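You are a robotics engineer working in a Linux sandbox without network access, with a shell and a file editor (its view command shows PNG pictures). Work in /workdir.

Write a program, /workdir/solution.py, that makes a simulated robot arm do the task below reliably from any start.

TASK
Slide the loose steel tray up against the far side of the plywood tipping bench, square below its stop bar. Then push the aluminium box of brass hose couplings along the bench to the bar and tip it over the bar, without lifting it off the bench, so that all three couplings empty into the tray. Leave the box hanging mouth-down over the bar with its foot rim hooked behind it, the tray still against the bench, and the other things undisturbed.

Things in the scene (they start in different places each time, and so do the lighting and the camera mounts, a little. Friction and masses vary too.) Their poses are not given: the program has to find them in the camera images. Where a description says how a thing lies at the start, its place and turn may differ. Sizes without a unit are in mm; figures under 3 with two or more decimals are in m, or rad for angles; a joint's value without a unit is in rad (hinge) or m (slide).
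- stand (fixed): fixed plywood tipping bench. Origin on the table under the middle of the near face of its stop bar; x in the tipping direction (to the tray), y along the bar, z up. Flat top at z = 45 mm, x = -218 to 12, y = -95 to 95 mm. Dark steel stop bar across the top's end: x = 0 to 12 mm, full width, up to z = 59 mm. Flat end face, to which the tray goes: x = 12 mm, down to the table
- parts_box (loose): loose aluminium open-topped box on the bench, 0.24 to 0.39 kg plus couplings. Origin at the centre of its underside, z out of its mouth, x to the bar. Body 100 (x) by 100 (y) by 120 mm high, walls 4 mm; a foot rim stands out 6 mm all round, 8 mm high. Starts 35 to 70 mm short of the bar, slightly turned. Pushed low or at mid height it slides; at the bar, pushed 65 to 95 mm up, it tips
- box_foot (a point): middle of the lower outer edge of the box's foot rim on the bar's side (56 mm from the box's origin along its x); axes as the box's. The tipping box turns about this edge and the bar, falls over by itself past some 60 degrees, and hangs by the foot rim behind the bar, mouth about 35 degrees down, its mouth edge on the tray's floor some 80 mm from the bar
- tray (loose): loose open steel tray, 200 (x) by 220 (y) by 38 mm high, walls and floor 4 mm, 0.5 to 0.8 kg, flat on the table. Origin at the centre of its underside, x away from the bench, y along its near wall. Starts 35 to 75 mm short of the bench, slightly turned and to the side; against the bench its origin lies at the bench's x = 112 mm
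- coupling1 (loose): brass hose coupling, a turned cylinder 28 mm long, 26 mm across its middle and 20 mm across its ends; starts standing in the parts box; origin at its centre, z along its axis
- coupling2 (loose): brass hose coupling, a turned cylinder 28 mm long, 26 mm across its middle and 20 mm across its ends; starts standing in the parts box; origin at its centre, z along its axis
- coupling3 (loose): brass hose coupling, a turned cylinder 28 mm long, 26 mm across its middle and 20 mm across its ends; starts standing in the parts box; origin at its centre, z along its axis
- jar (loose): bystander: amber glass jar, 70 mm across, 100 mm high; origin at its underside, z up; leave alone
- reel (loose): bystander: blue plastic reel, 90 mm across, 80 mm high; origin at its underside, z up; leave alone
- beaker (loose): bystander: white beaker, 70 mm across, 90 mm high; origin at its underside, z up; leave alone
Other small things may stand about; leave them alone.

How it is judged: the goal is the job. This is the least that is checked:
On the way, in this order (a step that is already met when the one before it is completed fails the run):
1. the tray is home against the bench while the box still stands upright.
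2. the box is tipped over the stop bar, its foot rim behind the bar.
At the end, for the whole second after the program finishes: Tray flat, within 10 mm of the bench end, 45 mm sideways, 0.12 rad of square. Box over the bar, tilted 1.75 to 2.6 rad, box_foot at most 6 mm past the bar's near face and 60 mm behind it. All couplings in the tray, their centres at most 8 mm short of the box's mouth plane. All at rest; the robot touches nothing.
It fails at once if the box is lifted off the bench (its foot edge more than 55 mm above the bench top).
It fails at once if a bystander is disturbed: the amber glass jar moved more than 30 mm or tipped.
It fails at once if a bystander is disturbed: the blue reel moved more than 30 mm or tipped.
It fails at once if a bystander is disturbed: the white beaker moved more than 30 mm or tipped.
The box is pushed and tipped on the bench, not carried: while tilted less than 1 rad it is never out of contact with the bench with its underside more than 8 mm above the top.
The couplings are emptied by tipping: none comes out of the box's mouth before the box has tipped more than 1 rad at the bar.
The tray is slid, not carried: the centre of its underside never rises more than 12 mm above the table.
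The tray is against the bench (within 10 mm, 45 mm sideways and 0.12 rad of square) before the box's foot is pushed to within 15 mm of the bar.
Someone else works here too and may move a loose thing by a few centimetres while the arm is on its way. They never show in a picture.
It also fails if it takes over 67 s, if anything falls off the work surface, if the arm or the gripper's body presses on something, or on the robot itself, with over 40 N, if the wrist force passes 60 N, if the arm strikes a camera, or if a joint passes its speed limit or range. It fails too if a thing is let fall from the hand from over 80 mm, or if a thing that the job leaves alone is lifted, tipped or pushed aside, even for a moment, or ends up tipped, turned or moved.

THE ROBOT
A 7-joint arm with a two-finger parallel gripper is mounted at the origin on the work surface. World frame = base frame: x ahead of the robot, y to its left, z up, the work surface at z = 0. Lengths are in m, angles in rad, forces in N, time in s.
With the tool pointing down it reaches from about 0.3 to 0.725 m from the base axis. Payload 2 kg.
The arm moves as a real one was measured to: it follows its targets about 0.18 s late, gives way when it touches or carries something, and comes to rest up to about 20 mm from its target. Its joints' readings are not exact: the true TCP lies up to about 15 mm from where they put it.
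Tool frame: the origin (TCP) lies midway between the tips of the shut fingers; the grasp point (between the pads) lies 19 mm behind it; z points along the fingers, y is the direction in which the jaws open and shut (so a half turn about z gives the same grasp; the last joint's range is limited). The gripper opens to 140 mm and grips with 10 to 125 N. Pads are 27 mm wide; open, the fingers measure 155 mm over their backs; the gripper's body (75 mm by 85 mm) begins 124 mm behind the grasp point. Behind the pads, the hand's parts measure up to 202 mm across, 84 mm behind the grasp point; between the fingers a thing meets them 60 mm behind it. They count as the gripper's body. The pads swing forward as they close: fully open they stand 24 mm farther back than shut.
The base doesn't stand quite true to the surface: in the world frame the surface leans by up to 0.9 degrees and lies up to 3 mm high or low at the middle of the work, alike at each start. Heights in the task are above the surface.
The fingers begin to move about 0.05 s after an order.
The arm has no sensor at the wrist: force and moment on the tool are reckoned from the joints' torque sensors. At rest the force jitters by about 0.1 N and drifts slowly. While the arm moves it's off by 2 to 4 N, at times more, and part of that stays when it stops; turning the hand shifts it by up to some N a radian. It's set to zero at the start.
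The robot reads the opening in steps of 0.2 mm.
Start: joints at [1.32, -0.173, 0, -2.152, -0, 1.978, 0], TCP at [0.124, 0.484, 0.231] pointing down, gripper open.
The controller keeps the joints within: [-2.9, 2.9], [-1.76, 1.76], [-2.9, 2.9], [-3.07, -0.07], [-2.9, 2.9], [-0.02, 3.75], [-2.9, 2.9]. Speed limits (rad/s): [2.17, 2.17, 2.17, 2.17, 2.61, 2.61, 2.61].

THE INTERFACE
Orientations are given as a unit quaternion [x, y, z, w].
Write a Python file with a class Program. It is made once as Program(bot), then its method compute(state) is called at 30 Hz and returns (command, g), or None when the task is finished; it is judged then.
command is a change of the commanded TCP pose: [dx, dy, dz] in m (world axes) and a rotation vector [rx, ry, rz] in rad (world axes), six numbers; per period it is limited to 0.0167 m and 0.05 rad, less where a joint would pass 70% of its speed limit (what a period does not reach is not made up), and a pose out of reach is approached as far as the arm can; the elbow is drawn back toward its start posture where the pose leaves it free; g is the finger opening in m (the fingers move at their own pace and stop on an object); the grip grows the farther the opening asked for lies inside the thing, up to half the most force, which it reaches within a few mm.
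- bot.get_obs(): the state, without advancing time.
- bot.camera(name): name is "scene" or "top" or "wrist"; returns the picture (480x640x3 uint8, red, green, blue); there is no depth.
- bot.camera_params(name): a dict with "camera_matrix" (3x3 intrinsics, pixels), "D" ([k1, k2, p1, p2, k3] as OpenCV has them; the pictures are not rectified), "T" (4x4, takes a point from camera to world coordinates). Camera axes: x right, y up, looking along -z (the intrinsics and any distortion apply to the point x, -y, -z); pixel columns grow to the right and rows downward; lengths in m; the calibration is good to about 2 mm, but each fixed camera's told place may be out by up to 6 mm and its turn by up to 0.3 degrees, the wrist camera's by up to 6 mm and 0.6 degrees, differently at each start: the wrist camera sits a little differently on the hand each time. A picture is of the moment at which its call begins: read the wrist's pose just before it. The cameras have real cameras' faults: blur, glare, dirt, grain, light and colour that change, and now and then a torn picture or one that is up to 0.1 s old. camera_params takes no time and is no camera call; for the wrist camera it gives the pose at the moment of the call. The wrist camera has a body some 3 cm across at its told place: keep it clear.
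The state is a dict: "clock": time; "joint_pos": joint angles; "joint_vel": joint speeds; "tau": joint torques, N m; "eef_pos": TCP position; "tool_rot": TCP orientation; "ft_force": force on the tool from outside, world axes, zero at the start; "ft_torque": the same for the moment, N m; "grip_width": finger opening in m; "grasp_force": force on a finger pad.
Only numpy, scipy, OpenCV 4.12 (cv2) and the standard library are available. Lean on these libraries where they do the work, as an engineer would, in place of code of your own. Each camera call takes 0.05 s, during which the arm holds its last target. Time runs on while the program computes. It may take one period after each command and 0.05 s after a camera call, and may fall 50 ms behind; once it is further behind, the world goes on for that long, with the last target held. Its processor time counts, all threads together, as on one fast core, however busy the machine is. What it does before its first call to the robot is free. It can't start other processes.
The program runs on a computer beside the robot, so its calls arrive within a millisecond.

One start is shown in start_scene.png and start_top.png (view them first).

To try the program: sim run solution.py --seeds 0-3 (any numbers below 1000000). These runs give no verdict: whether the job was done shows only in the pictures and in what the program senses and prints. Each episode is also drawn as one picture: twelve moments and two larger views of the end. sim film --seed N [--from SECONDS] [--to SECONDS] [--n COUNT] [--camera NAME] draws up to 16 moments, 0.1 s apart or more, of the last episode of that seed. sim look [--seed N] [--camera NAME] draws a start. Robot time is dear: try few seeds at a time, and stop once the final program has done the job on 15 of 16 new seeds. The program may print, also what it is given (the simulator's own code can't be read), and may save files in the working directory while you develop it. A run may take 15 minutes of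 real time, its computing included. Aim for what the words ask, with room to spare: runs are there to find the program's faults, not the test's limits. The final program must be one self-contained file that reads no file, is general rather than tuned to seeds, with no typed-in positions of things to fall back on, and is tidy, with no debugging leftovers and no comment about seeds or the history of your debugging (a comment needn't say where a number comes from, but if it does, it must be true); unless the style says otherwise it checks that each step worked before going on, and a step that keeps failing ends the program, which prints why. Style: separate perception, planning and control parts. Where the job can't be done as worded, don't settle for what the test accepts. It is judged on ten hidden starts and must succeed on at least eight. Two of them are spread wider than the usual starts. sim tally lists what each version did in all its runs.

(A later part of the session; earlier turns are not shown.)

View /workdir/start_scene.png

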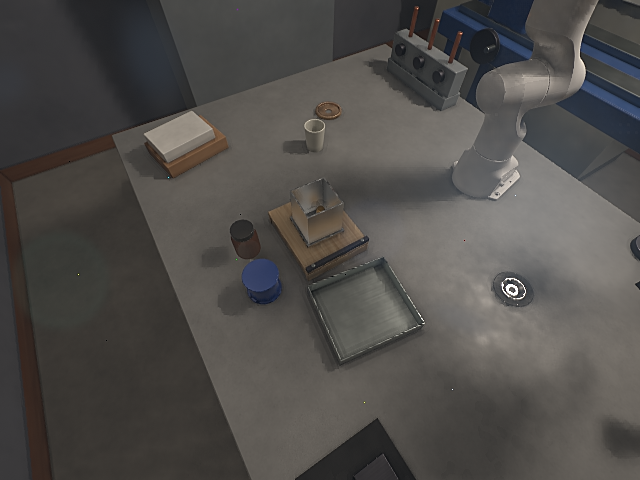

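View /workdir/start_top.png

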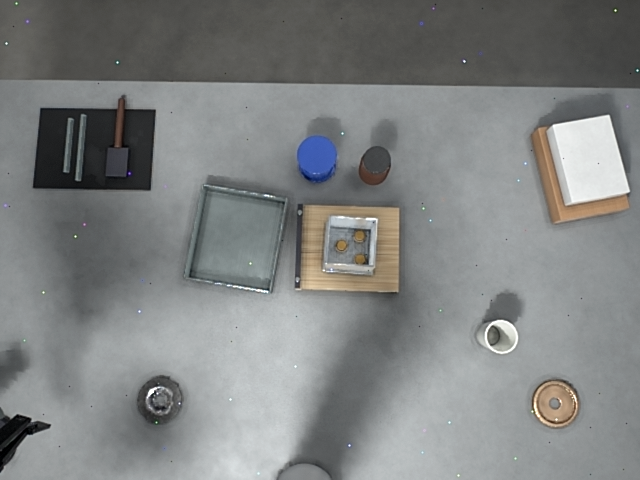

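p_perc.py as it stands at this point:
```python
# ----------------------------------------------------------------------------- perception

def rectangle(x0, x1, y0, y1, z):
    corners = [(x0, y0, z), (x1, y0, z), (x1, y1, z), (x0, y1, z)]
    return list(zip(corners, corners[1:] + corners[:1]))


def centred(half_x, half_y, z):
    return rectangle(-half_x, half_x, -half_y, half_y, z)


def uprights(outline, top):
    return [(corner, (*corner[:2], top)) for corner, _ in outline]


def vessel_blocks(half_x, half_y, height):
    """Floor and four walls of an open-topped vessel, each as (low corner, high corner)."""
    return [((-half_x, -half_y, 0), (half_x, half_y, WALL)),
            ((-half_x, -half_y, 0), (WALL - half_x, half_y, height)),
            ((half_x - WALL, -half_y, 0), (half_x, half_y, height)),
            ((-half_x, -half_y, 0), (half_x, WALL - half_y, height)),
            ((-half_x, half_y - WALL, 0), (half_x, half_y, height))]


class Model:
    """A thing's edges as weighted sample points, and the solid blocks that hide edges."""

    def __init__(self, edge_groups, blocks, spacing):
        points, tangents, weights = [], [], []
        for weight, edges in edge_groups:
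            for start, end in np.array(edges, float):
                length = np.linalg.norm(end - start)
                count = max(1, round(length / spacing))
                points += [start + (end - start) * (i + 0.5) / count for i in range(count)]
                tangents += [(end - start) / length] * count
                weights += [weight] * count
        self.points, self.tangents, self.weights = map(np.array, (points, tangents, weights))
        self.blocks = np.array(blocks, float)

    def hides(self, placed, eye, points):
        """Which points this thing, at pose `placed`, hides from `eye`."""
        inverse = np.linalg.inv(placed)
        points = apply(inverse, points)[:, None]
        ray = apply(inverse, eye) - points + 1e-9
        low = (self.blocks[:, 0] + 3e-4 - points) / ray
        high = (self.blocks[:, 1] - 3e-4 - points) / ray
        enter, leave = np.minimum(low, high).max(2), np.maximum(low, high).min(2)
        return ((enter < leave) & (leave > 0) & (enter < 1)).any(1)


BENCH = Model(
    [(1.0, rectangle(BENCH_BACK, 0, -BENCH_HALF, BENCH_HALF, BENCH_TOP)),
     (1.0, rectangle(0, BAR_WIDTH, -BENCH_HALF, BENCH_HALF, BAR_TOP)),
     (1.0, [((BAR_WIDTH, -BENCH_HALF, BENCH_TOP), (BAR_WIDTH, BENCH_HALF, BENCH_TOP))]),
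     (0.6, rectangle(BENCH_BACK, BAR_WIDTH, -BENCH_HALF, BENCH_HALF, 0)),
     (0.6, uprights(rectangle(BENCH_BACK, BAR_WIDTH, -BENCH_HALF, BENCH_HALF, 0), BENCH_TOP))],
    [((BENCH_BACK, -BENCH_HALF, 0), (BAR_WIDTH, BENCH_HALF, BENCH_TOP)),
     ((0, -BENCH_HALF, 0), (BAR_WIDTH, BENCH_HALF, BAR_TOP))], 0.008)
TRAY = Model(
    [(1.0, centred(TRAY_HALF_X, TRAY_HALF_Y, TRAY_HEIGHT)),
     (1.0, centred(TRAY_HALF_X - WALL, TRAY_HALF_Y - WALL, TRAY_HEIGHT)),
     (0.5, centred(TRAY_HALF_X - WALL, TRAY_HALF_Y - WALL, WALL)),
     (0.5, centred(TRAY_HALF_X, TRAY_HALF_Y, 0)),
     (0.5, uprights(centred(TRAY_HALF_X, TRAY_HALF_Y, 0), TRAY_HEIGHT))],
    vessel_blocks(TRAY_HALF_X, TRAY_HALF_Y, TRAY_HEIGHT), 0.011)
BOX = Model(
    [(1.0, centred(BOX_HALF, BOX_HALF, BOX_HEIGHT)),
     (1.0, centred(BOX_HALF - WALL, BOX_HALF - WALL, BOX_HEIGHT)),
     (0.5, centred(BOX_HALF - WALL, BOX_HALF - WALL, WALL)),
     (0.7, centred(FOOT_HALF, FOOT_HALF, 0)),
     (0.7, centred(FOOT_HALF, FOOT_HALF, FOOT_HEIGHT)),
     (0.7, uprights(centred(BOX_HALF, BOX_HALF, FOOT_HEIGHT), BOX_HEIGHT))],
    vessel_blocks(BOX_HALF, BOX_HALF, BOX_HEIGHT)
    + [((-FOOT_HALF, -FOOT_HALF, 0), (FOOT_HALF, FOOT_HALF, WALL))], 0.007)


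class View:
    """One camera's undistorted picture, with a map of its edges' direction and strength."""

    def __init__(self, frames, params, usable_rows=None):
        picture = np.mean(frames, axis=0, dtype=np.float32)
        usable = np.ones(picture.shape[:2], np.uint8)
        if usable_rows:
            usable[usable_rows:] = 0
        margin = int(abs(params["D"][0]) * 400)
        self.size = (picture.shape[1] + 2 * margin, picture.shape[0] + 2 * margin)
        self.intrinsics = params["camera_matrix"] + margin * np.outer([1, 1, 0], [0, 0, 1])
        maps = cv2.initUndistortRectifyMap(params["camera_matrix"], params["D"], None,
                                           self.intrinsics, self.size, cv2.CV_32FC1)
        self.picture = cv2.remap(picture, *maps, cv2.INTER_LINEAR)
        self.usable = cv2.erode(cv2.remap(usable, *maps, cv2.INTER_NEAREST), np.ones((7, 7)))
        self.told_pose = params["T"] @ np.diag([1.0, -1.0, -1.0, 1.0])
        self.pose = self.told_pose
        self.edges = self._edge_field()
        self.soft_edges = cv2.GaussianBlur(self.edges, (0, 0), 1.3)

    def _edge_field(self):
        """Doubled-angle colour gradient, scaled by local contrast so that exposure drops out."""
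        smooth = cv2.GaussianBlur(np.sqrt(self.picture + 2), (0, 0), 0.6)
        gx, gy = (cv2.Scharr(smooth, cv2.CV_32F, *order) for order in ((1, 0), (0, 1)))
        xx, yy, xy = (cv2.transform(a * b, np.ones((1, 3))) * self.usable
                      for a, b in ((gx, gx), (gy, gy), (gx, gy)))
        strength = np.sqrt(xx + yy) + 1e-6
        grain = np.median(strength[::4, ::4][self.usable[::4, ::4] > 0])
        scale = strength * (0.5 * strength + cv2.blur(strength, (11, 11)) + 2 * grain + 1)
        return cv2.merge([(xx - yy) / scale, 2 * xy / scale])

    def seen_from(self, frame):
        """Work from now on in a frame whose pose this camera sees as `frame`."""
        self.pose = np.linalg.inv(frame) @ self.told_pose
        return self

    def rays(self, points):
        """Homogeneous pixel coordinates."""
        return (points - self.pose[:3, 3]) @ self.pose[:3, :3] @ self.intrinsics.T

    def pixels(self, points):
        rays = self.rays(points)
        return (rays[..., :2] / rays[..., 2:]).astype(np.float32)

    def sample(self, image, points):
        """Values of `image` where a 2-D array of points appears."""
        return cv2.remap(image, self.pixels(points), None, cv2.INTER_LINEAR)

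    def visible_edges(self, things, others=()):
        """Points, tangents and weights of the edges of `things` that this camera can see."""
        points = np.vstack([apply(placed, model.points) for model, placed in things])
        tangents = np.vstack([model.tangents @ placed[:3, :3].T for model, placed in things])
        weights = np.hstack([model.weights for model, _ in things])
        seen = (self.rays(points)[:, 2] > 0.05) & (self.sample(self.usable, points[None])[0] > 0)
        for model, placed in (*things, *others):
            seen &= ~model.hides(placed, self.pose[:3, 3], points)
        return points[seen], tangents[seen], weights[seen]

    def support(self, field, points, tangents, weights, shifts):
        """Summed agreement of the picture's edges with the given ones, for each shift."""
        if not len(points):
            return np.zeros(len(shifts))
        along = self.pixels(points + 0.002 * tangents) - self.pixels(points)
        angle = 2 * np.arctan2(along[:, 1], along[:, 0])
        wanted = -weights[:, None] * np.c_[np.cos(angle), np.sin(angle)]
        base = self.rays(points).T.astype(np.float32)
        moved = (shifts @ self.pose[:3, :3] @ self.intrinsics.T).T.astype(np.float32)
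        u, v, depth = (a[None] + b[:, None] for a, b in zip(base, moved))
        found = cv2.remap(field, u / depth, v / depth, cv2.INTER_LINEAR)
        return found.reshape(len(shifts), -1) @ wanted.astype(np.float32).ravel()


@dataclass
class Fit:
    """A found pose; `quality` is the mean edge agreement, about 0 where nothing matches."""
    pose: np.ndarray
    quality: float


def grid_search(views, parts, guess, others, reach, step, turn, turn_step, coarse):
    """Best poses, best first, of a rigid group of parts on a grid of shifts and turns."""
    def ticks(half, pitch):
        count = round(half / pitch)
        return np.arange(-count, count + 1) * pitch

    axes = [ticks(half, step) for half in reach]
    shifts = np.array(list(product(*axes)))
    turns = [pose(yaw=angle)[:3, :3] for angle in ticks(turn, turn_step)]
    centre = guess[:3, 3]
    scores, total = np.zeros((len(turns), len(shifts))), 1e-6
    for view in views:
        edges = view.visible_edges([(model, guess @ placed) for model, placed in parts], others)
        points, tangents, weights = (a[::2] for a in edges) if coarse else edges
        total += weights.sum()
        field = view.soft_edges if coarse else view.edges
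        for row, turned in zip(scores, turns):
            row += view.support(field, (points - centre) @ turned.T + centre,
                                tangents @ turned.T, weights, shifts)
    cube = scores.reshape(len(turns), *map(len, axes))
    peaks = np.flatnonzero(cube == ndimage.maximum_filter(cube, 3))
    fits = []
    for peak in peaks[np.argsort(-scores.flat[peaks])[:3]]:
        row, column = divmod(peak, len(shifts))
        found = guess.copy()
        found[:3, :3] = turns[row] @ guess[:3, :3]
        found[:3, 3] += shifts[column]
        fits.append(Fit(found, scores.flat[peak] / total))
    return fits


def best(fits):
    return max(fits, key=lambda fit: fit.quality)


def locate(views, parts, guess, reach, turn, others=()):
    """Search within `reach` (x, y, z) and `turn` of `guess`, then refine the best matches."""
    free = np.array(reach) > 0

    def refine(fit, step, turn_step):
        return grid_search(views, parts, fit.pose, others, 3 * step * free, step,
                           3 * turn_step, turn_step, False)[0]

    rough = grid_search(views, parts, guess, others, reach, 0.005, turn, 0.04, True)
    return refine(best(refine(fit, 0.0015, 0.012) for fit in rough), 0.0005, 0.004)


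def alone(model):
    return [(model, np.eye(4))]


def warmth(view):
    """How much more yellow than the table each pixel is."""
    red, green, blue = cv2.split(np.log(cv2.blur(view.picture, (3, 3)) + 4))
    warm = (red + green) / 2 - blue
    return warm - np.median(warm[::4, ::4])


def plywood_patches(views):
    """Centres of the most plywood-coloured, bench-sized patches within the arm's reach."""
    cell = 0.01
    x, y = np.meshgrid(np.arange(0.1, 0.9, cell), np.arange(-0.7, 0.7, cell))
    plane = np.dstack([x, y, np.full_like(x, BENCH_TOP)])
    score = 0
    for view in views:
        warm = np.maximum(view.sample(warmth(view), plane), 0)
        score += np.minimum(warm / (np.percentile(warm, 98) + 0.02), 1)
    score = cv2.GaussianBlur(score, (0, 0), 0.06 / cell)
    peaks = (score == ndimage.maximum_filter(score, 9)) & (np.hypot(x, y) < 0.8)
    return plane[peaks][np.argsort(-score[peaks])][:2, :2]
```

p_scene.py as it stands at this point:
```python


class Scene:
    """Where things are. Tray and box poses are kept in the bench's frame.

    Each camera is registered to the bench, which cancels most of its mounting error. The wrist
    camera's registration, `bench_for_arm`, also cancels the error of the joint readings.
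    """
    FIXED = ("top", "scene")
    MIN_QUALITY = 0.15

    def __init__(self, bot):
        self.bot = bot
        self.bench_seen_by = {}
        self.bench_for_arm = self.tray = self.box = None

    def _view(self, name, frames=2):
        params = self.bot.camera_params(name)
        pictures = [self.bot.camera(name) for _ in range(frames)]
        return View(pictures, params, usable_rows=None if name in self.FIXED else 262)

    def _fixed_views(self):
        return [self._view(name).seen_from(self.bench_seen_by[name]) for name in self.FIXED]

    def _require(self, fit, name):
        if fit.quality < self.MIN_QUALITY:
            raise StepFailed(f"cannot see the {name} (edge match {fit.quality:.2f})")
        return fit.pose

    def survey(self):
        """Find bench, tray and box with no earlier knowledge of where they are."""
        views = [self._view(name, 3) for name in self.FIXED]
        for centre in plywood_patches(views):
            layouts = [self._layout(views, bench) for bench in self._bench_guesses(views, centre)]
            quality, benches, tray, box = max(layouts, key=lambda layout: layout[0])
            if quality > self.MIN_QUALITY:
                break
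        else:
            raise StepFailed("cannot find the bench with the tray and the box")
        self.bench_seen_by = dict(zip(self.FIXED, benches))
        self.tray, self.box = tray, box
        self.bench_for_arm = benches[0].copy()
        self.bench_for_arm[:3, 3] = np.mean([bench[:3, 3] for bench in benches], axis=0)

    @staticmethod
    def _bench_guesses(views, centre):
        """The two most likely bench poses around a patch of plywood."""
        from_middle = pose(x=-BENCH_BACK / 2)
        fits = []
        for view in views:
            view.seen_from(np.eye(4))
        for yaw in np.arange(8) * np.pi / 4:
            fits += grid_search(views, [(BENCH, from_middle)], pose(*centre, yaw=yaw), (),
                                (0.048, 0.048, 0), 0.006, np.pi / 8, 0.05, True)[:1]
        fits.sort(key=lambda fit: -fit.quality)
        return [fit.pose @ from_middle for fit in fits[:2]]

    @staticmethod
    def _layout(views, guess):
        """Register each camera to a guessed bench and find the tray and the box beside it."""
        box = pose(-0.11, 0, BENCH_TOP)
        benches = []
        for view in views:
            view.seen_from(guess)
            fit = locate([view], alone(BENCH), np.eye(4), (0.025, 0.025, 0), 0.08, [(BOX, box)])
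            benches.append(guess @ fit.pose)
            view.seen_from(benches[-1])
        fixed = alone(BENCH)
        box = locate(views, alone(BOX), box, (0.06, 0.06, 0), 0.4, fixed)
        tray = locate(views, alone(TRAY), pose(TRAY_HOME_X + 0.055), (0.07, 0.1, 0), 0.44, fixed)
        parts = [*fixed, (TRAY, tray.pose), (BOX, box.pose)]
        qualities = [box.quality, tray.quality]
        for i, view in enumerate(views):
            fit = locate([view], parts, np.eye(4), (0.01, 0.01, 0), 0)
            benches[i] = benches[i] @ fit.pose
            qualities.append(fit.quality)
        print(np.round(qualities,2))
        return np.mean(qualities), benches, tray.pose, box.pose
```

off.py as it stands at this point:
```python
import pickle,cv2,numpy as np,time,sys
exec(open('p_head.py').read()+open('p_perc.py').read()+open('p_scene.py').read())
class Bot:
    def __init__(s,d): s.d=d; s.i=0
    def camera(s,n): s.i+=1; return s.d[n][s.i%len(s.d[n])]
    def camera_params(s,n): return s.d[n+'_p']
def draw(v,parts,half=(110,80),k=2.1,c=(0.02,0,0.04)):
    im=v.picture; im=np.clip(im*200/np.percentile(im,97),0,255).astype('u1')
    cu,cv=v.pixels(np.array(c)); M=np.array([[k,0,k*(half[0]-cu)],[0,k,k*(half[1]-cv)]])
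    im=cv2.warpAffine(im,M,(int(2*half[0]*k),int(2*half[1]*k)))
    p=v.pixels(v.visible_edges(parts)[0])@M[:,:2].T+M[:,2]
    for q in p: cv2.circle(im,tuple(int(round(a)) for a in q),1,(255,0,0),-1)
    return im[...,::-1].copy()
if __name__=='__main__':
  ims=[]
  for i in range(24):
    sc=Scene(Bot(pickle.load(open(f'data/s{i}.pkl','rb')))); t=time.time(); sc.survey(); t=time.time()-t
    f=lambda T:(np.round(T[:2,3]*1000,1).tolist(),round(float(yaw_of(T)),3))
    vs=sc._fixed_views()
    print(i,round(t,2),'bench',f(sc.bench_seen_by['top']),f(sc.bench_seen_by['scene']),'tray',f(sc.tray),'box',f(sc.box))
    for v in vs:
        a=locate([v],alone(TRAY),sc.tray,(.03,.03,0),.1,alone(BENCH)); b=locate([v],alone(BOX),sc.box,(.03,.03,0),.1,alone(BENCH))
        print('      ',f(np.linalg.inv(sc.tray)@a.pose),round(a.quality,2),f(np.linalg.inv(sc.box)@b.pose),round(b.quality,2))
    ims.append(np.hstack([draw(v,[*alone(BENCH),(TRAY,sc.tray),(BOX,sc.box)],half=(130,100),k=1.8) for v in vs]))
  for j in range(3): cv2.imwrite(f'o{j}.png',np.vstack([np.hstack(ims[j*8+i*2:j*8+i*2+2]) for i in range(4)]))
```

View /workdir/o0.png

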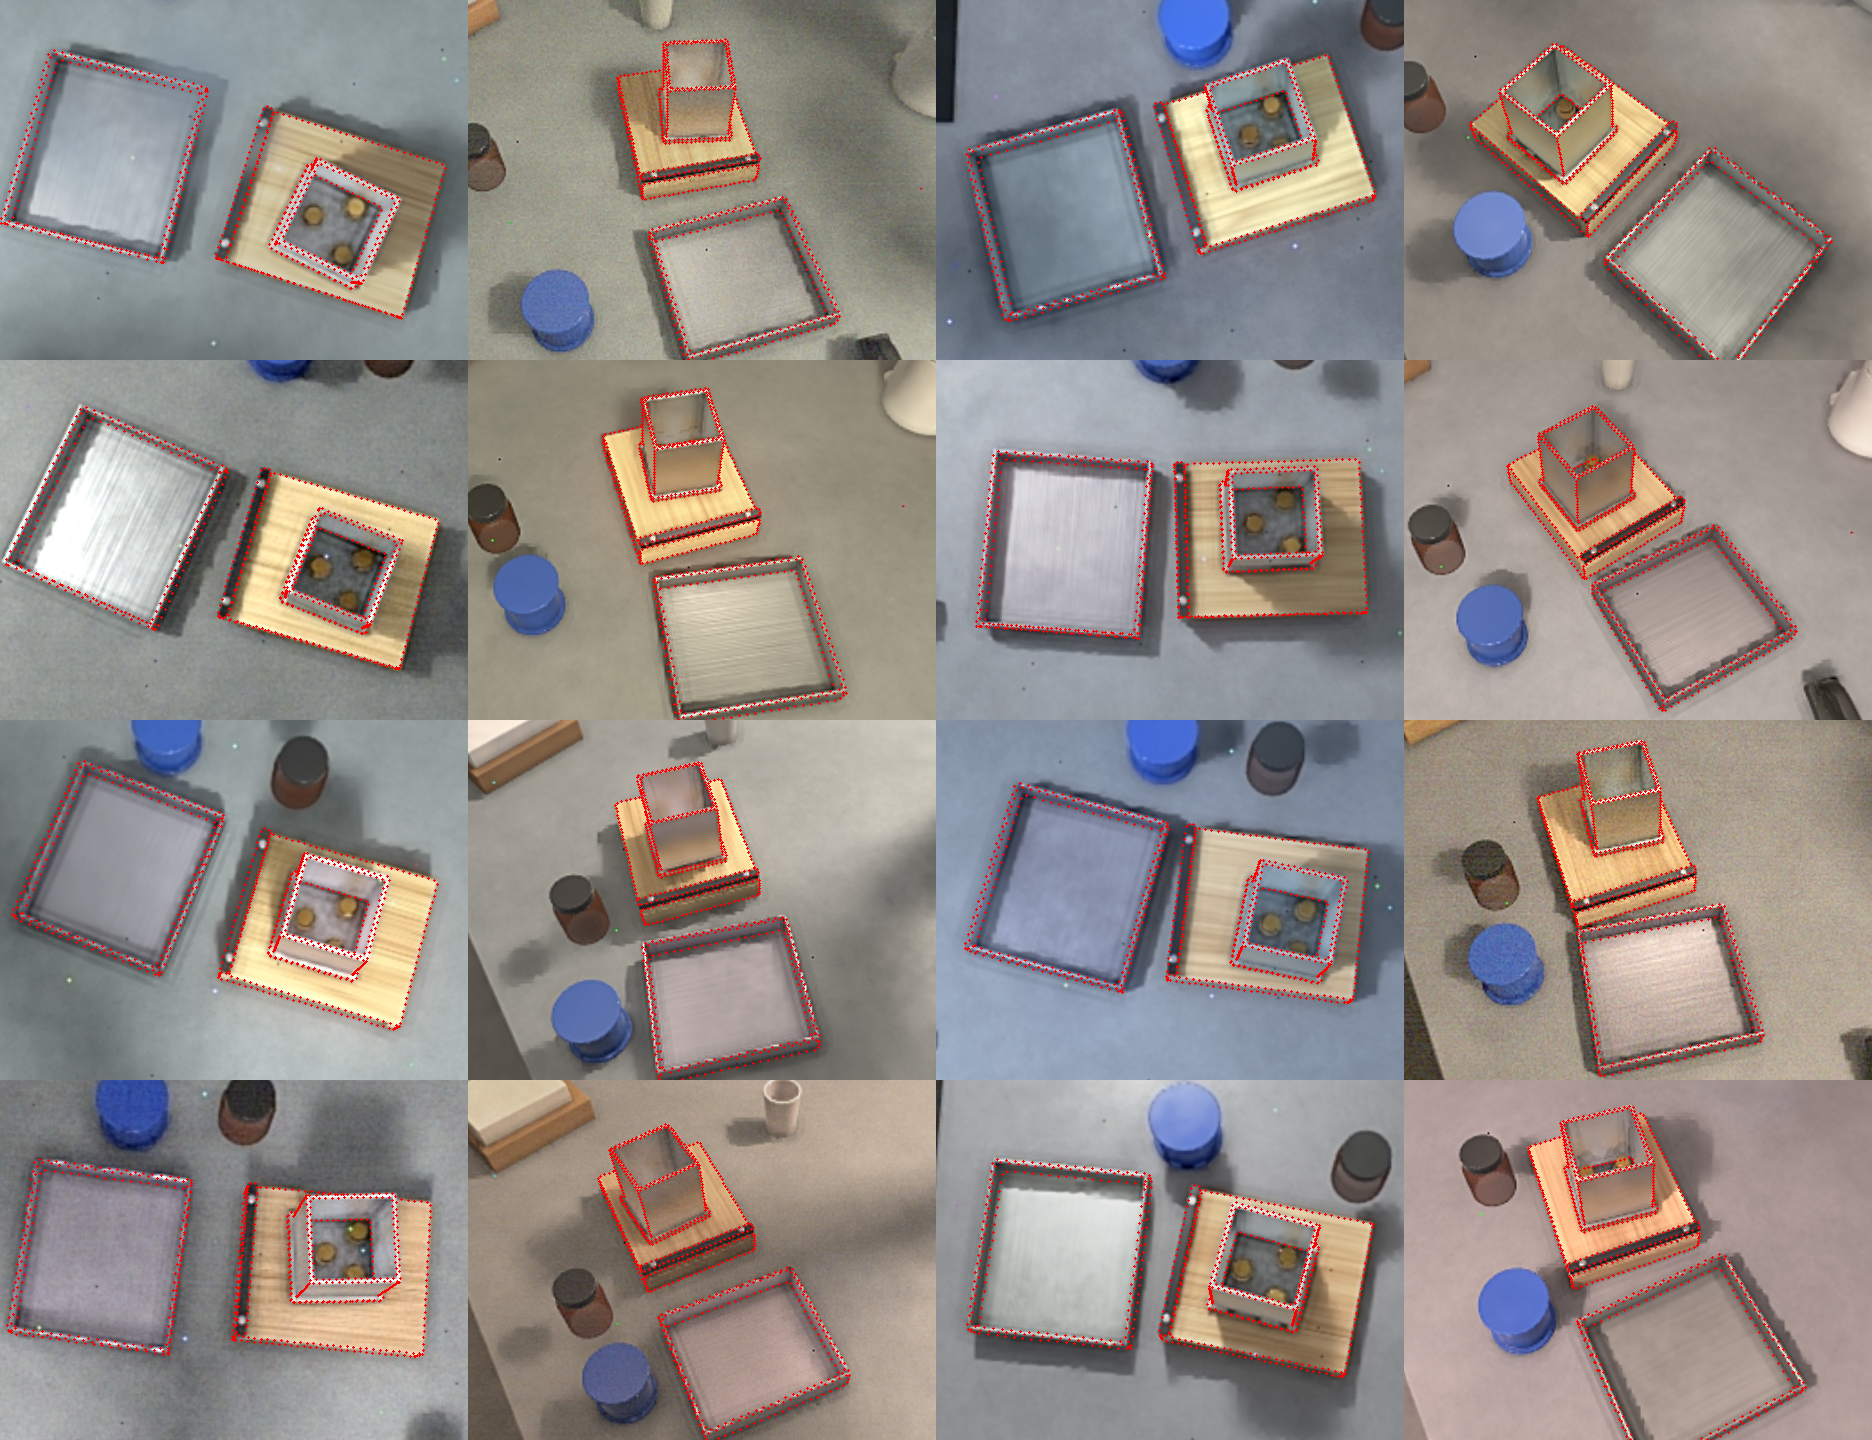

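```bash
cd /workdir; python3 - <<'E'
s=open('p_perc.py').read()
def R(a,b):
    global s
    assert a in s,a
    s=s.replace(a,b)
R('''    """A thing's edges as weighted sample points, and the solid blocks that hide edges."""

    def __init__(self, edge_groups, blocks, spacing):
        points, tangents, weights = [], [], []
        for weight, edges in edge_groups:
''','''    """A thing's lines as sample points, and the solid blocks that can hide lines.

    Each point has two weights: one for showing as an edge and one as a thin bright rim.
    """

    def __init__(self, edge_groups, blocks, spacing, rim=()):
        points, tangents, weights = [], [], []
        groups = [((weight, 0), edges) for weight, edges in edge_groups] + [((0, 2.5), rim)]
        for weight, edges in groups:
''')
R("TRAY_HEIGHT), 0.011)","TRAY_HEIGHT), 0.011,\n    rim=centred(TRAY_HALF_X - WALL / 2, TRAY_HALF_Y - WALL / 2, TRAY_HEIGHT))")
R("WALL))], 0.007)","WALL))], 0.007,\n    rim=centred(BOX_HALF - WALL / 2, BOX_HALF - WALL / 2, BOX_HEIGHT))")
R("self.edges = self._edge_field()","smooth = cv2.GaussianBlur(np.sqrt(self.picture + 2), (0, 0), 0.6)\n        self.edges = cv2.merge([*self._edge_field(smooth), *self._rim_field(smooth, rim_pixels)])")
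R("params, usable_rows=None","params, rim_pixels, usable_rows=None")
a=s.index("    def _edge_field"); b=s.index("    def seen_from")
s=s[:a]+'''    def _normalised(self, strength, *components):
        """Scale by the local contrast and the grain, so that exposure drops out."""
        grain = np.median(strength[::4, ::4][self.usable[::4, ::4] > 0])
        scale = 0.5 * strength + cv2.blur(strength, (11, 11)) + 2 * grain + 1
        return [component * self.usable / scale for component in components]

    def _edge_field(self, smooth):
        """Colour gradient as a vector at twice its angle, which ignores the edge's sign."""
        gx, gy = (cv2.Scharr(smooth, cv2.CV_32F, *order) for order in ((1, 0), (0, 1)))
        xx, yy, xy = (cv2.transform(a * b, np.ones((1, 3))) * self.usable
                      for a, b in ((gx, gx), (gy, gy), (gx, gy)))
        strength = np.sqrt(xx + yy) + 1e-6
        return self._normalised(strength, (xx - yy) / strength, 2 * xy / strength)

    def _rim_field(self, smooth, width):
        """The same kind of vector across bright lines up to `width` pixels wide."""
        lines = cv2.morphologyEx(cv2.transform(smooth, np.ones((1, 3))), cv2.MORPH_TOPHAT,
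                                 np.ones((width, width)))
        lines = cv2.GaussianBlur(lines, (0, 0), width / 7)
        xx, yy, xy = (cv2.Sobel(lines, cv2.CV_32F, *order, scale=width ** 2 / 6)
                      for order in ((2, 0), (0, 2), (1, 1)))
        crest = xx + yy < 0
        return self._normalised(np.hypot(xx - yy, 2 * xy), (yy - xx) * crest, -2 * xy * crest)

'''+s[b:]
R("wanted = -weights[:, None] * np.c_[np.cos(angle), np.sin(angle)]","wanted = -weights[:, :, None] * np.c_[np.cos(angle), np.sin(angle)][:, None]")
R("np.hstack([model.weights","np.vstack([model.weights")
open('p_perc.py','w').write(s)
s=open('p_scene.py').read()
R("return View(pictures, params, usable_rows=None if name in self.FIXED else 262)","""if name in self.FIXED:
            return View(pictures, params, rim_pixels=5)
        return View(pictures, params, rim_pixels=11, usable_rows=250)""")
R("        print(np.round(qualities,2))\n","")
open('p_scene.py','w').write(s)
E
OMP_NUM_THREADS=1 OPENBLAS_NUM_THREADS=1 python3 off.py
```

```text
0 1.34 bench ([485.2, -33.3], 1.253) ([473.7, -37.7], 1.257) tray ([181.0, 17.5], 0.068) box ([-107.0, 17.5], -0.144)
       ([0.0, -0.0], 0.004) 0.81 ([0.0, 0.0], 0.0) 0.74
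       ([0.0, -0.0], 0.0) 0.59 ([0.1, -0.5], 0.004) 0.51
1 1.31 bench ([591.6, 82.2], 1.855) ([597.3, 75.6], 1.859) tray ([160.0, -2.5], -0.028) box ([-106.0, -18.0], 0.016)
       ([1.0, 0.0], 0.004) 0.67 ([-0.5, 0.0], -0.008) 0.76
       ([0.0, -0.5], -0.0) 0.65 ([0.5, -0.0], -0.0) 0.79
2 1.22 bench ([520.2, 27.8], 1.305) ([512.8, 31.2], 1.305) tray ([172.5, 10.0], -0.128) box ([-115.0, 6.5], -0.096)
       ([0.6, -0.4], 0.004) 0.69 ([-1.0, 0.4], -0.004) 0.57
       ([-1.0, -0.1], 0.0) 0.78 ([1.5, 0.1], -0.004) 0.8
3 1.21 bench ([508.5, -22.0], 1.617) ([508.3, -18.0], 1.621) tray ([152.0, -1.5], -0.096) box ([-100.0, -14.5], 0.012)
       ([0.0, -0.0], 0.0) 0.72 ([0.0, 0.0], 0.0) 0.68
       ([0.0, -0.0], -0.004) 0.74 ([0.5, -0.5], 0.008) 0.64
4 1.23 bench ([613.7, -93.2], 1.295) ([615.5, -94.3], 1.303) tray ([171.5, -4.5], -0.096) box ([-96.0, 2.0], -0.0)
       ([-0.4, -0.5], 0.004) 0.71 ([0.5, 0.0], -0.004) 0.81
       ([0.5, 0.0], -0.004) 0.68 ([0.0, 0.5], -0.004) 0.62
5 1.08 bench ([611.2, -34.8], 1.429) ([612.8, -37.5], 1.433) tray ([150.5, -4.5], -0.132) box ([-124.0, 20.5], -0.08)
       ([-0.5, -0.1], -0.004) 0.7 ([0.5, 0.5], -0.0) 0.71
       ([0.0, 0.0], -0.0) 0.64 ([0.0, -0.5], 0.004) 0.66
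6 1.03 bench ([604.6, -151.6], 1.491) ([609.7, -150.1], 1.491) tray ([187.0, 7.0], -0.044) box ([-102.5, -14.0], 0.108)
       ([-0.5, -0.0], -0.0) 0.6 ([0.0, 0.0], -0.004) 0.78
       ([0.5, 0.0], -0.004) 0.47 ([0.0, 0.0], -0.0) 0.55
7 0.81 bench ([612.8, 44.2], 1.395) ([609.6, 45.8], 1.391) tray ([160.0, 14.5], 0.1) box ([-98.0, -1.0], -0.06)
       ([-0.0, 0.0], -0.0) 0.72 ([0.0, 0.0], -0.004) 0.8
       ([0.0, 0.5], -0.004) 0.72 ([-0.5, -0.5], -0.004) 0.72
8 1.06 bench ([547.5, 172.7], 1.751) ([550.1, 172.2], 1.751) tray ([182.5, -3.5], -0.036) box ([-122.0, 0.0], -0.064)
       ([0.0, -0.0], -0.0) 0.86 ([-1.0, -0.1], 0.0) 0.65
       ([-0.5, -0.0], -0.0) 0.76 ([0.5, 0.5], 0.0) 0.74
9 1.26 bench ([583.9, 15.2], 1.743) ([573.0, 16.0], 1.747) tray ([177.0, 17.0], 0.124) box ([-124.0, -2.0], -0.132)
       ([0.5, -0.1], 0.004) 0.6 ([-0.5, -0.1], -0.0) 0.43
       ([0.0, -0.0], 0.0) 0.63 ([0.1, -0.5], 0.004) 0.73
10 1.03 bench ([621.4, -106.6], 1.337) ([622.7, -103.3], 1.337) tray ([168.0, -13.5], 0.108) box ([-111.5, 18.5], -0.04)
       ([0.5, -0.1], -0.0) 0.76 ([0.0, 0.0], 0.004) 0.72
       ([0.1, 0.5], -0.0) 0.61 ([0.0, 0.0], 0.0) 0.62
11 1.03 bench ([513.6, -60.0], 1.267) ([517.2, -62.2], 1.267) tray ([153.0, 18.5], -0.108) box ([-93.0, 5.5], 0.008)
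       ([0.0, 0.0], 0.0) 0.81 ([0.0, 0.0], -0.0) 0.54
       ([0.0, 0.0], 0.004) 0.83 ([-0.0, -0.5], -0.004) 0.78
12 0.93 bench ([585.4, 108.6], 1.355) ([585.3, 105.5], 1.355) tray ([161.5, -10.0], -0.108) box ([-95.0, 13.5], 0.016)
       ([0.5, 0.1], 0.0) 0.79 ([-0.5, 1.0], 0.008) 0.58
       ([-0.5, -0.1], 0.004) 0.8 ([1.0, -0.0], 0.004) 0.83
13 1.07 bench ([541.0, 95.2], 1.413) ([532.8, 91.3], 1.413) tray ([152.0, 19.0], -0.144) box ([-93.5, 20.5], 0.096)
       ([0.5, 0.1], 0.0) 0.79 ([-0.5, 0.0], -0.004) 0.64
       ([0.0, 0.0], 0.0) 0.72 ([-0.4, 0.5], 0.0) 0.79
14 1.06 bench ([465.4, -117.5], 1.801) ([467.2, -116.5], 1.805) tray ([172.5, 2.0], 0.068) box ([-110.0, 2.5], -0.128)
       ([0.0, -0.0], 0.0) 0.81 ([0.0, 0.0], 0.0) 0.73
       ([-1.0, -0.4], 0.0) 0.43 ([1.0, 0.1], -0.016) 0.52
15 1.27 bench ([509.1, 129.0], 1.279) ([507.6, 125.8], 1.279) tray ([170.5, -14.0], -0.044) box ([-110.0, 19.0], 0.104)
       ([0.5, 0.0], -0.004) 0.79 ([-0.5, 0.1], 0.0) 0.77
       ([-0.5, -0.5], -0.004) 0.81 ([1.4, -0.7], -0.008) 0.71
16 1.28 bench ([549.1, -154.8], 1.467) ([554.6, -140.7], 1.471) tray ([171.0, -19.0], 0.104) box ([-124.5, 12.0], 0.064)
       ([0.5, -0.1], 0.008) 0.76 ([-1.0, 0.1], -0.0) 0.73
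       ([-2.0, 0.2], 0.0) 0.63 ([1.0, -0.6], -0.008) 0.79
17 1.27 bench ([548.3, -159.8], 1.487) ([559.3, -164.9], 1.487) tray ([156.5, -4.0], 0.032) box ([-99.5, -18.5], 0.032)
       ([0.0, 0.0], -0.0) 0.7 ([0.0, 0.0], -0.004) 0.76
       ([-0.5, 0.0], -0.0) 0.72 ([0.0, 0.0], -0.0) 0.63
18 1.24 bench ([549.9, 64.9], 1.297) ([550.5, 65.2], 1.297) tray ([185.5, 4.5], 0.028) box ([-109.0, -14.0], 0.068)
       ([-0.0, 0.0], 0.0) 0.63 ([-1.0, 0.1], 0.016) 0.47
       ([-0.5, 0.0], -0.004) 0.68 ([0.5, 0.5], 0.004) 0.45
19 1.22 bench ([584.4, 53.0], 1.291) ([577.0, 49.5], 1.291) tray ([160.0, 8.0], 0.012) box ([-116.0, 16.5], -0.008)
       ([0.0, -0.0], 0.0) 0.87 ([-0.0, 0.0], -0.008) 0.79
       ([-0.5, 0.5], 0.0) 0.75 ([0.5, 0.0], -0.008) 0.81
20 1.25 bench ([470.5, 0.5], 1.587) ([470.0, 0.5], 1.583) tray ([164.0, -17.0], 0.144) box ([-102.0, -1.0], -0.064)
       ([0.0, -0.0], -0.0) 0.89 ([0.0, -0.5], 0.0) 0.7
       ([-0.1, -0.5], -0.0) 0.77 ([0.0, -0.0], -0.004) 0.85
21 1.21 bench ([562.6, -22.3], 1.305) ([555.4, -30.3], 1.309) tray ([174.0, 19.0], -0.112) box ([-92.0, 8.0], 0.048)
       ([2.0, -0.3], -0.004) 0.73 ([-0.5, 0.0], 0.004) 0.61
       ([0.0, 0.0], -0.004) 0.65 ([-0.5, 0.0], 0.0) 0.61
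22 0.74 bench ([550.2, 45.4], 1.663) ([545.1, 50.9], 1.667) tray ([168.0, 20.0], 0.104) box ([-123.0, 3.5], -0.132)
       ([0.0, 0.0], 0.0) 0.84 ([0.4, 0.6], 0.012) 0.65
       ([-1.4, 0.7], -0.004) 0.73 ([0.5, 0.1], -0.004) 0.7
23 0.86 bench ([608.9, 52.6], 1.317) ([603.1, 58.2], 1.321) tray ([174.0, 13.5], -0.084) box ([-101.0, -1.0], -0.044)
       ([-0.0, 0.5], 0.0) 0.68 ([0.0, -0.0], 0.004) 0.8
       ([-0.5, -0.0], 0.0) 0.86 ([0.5, -0.5], -0.0) 0.78
```

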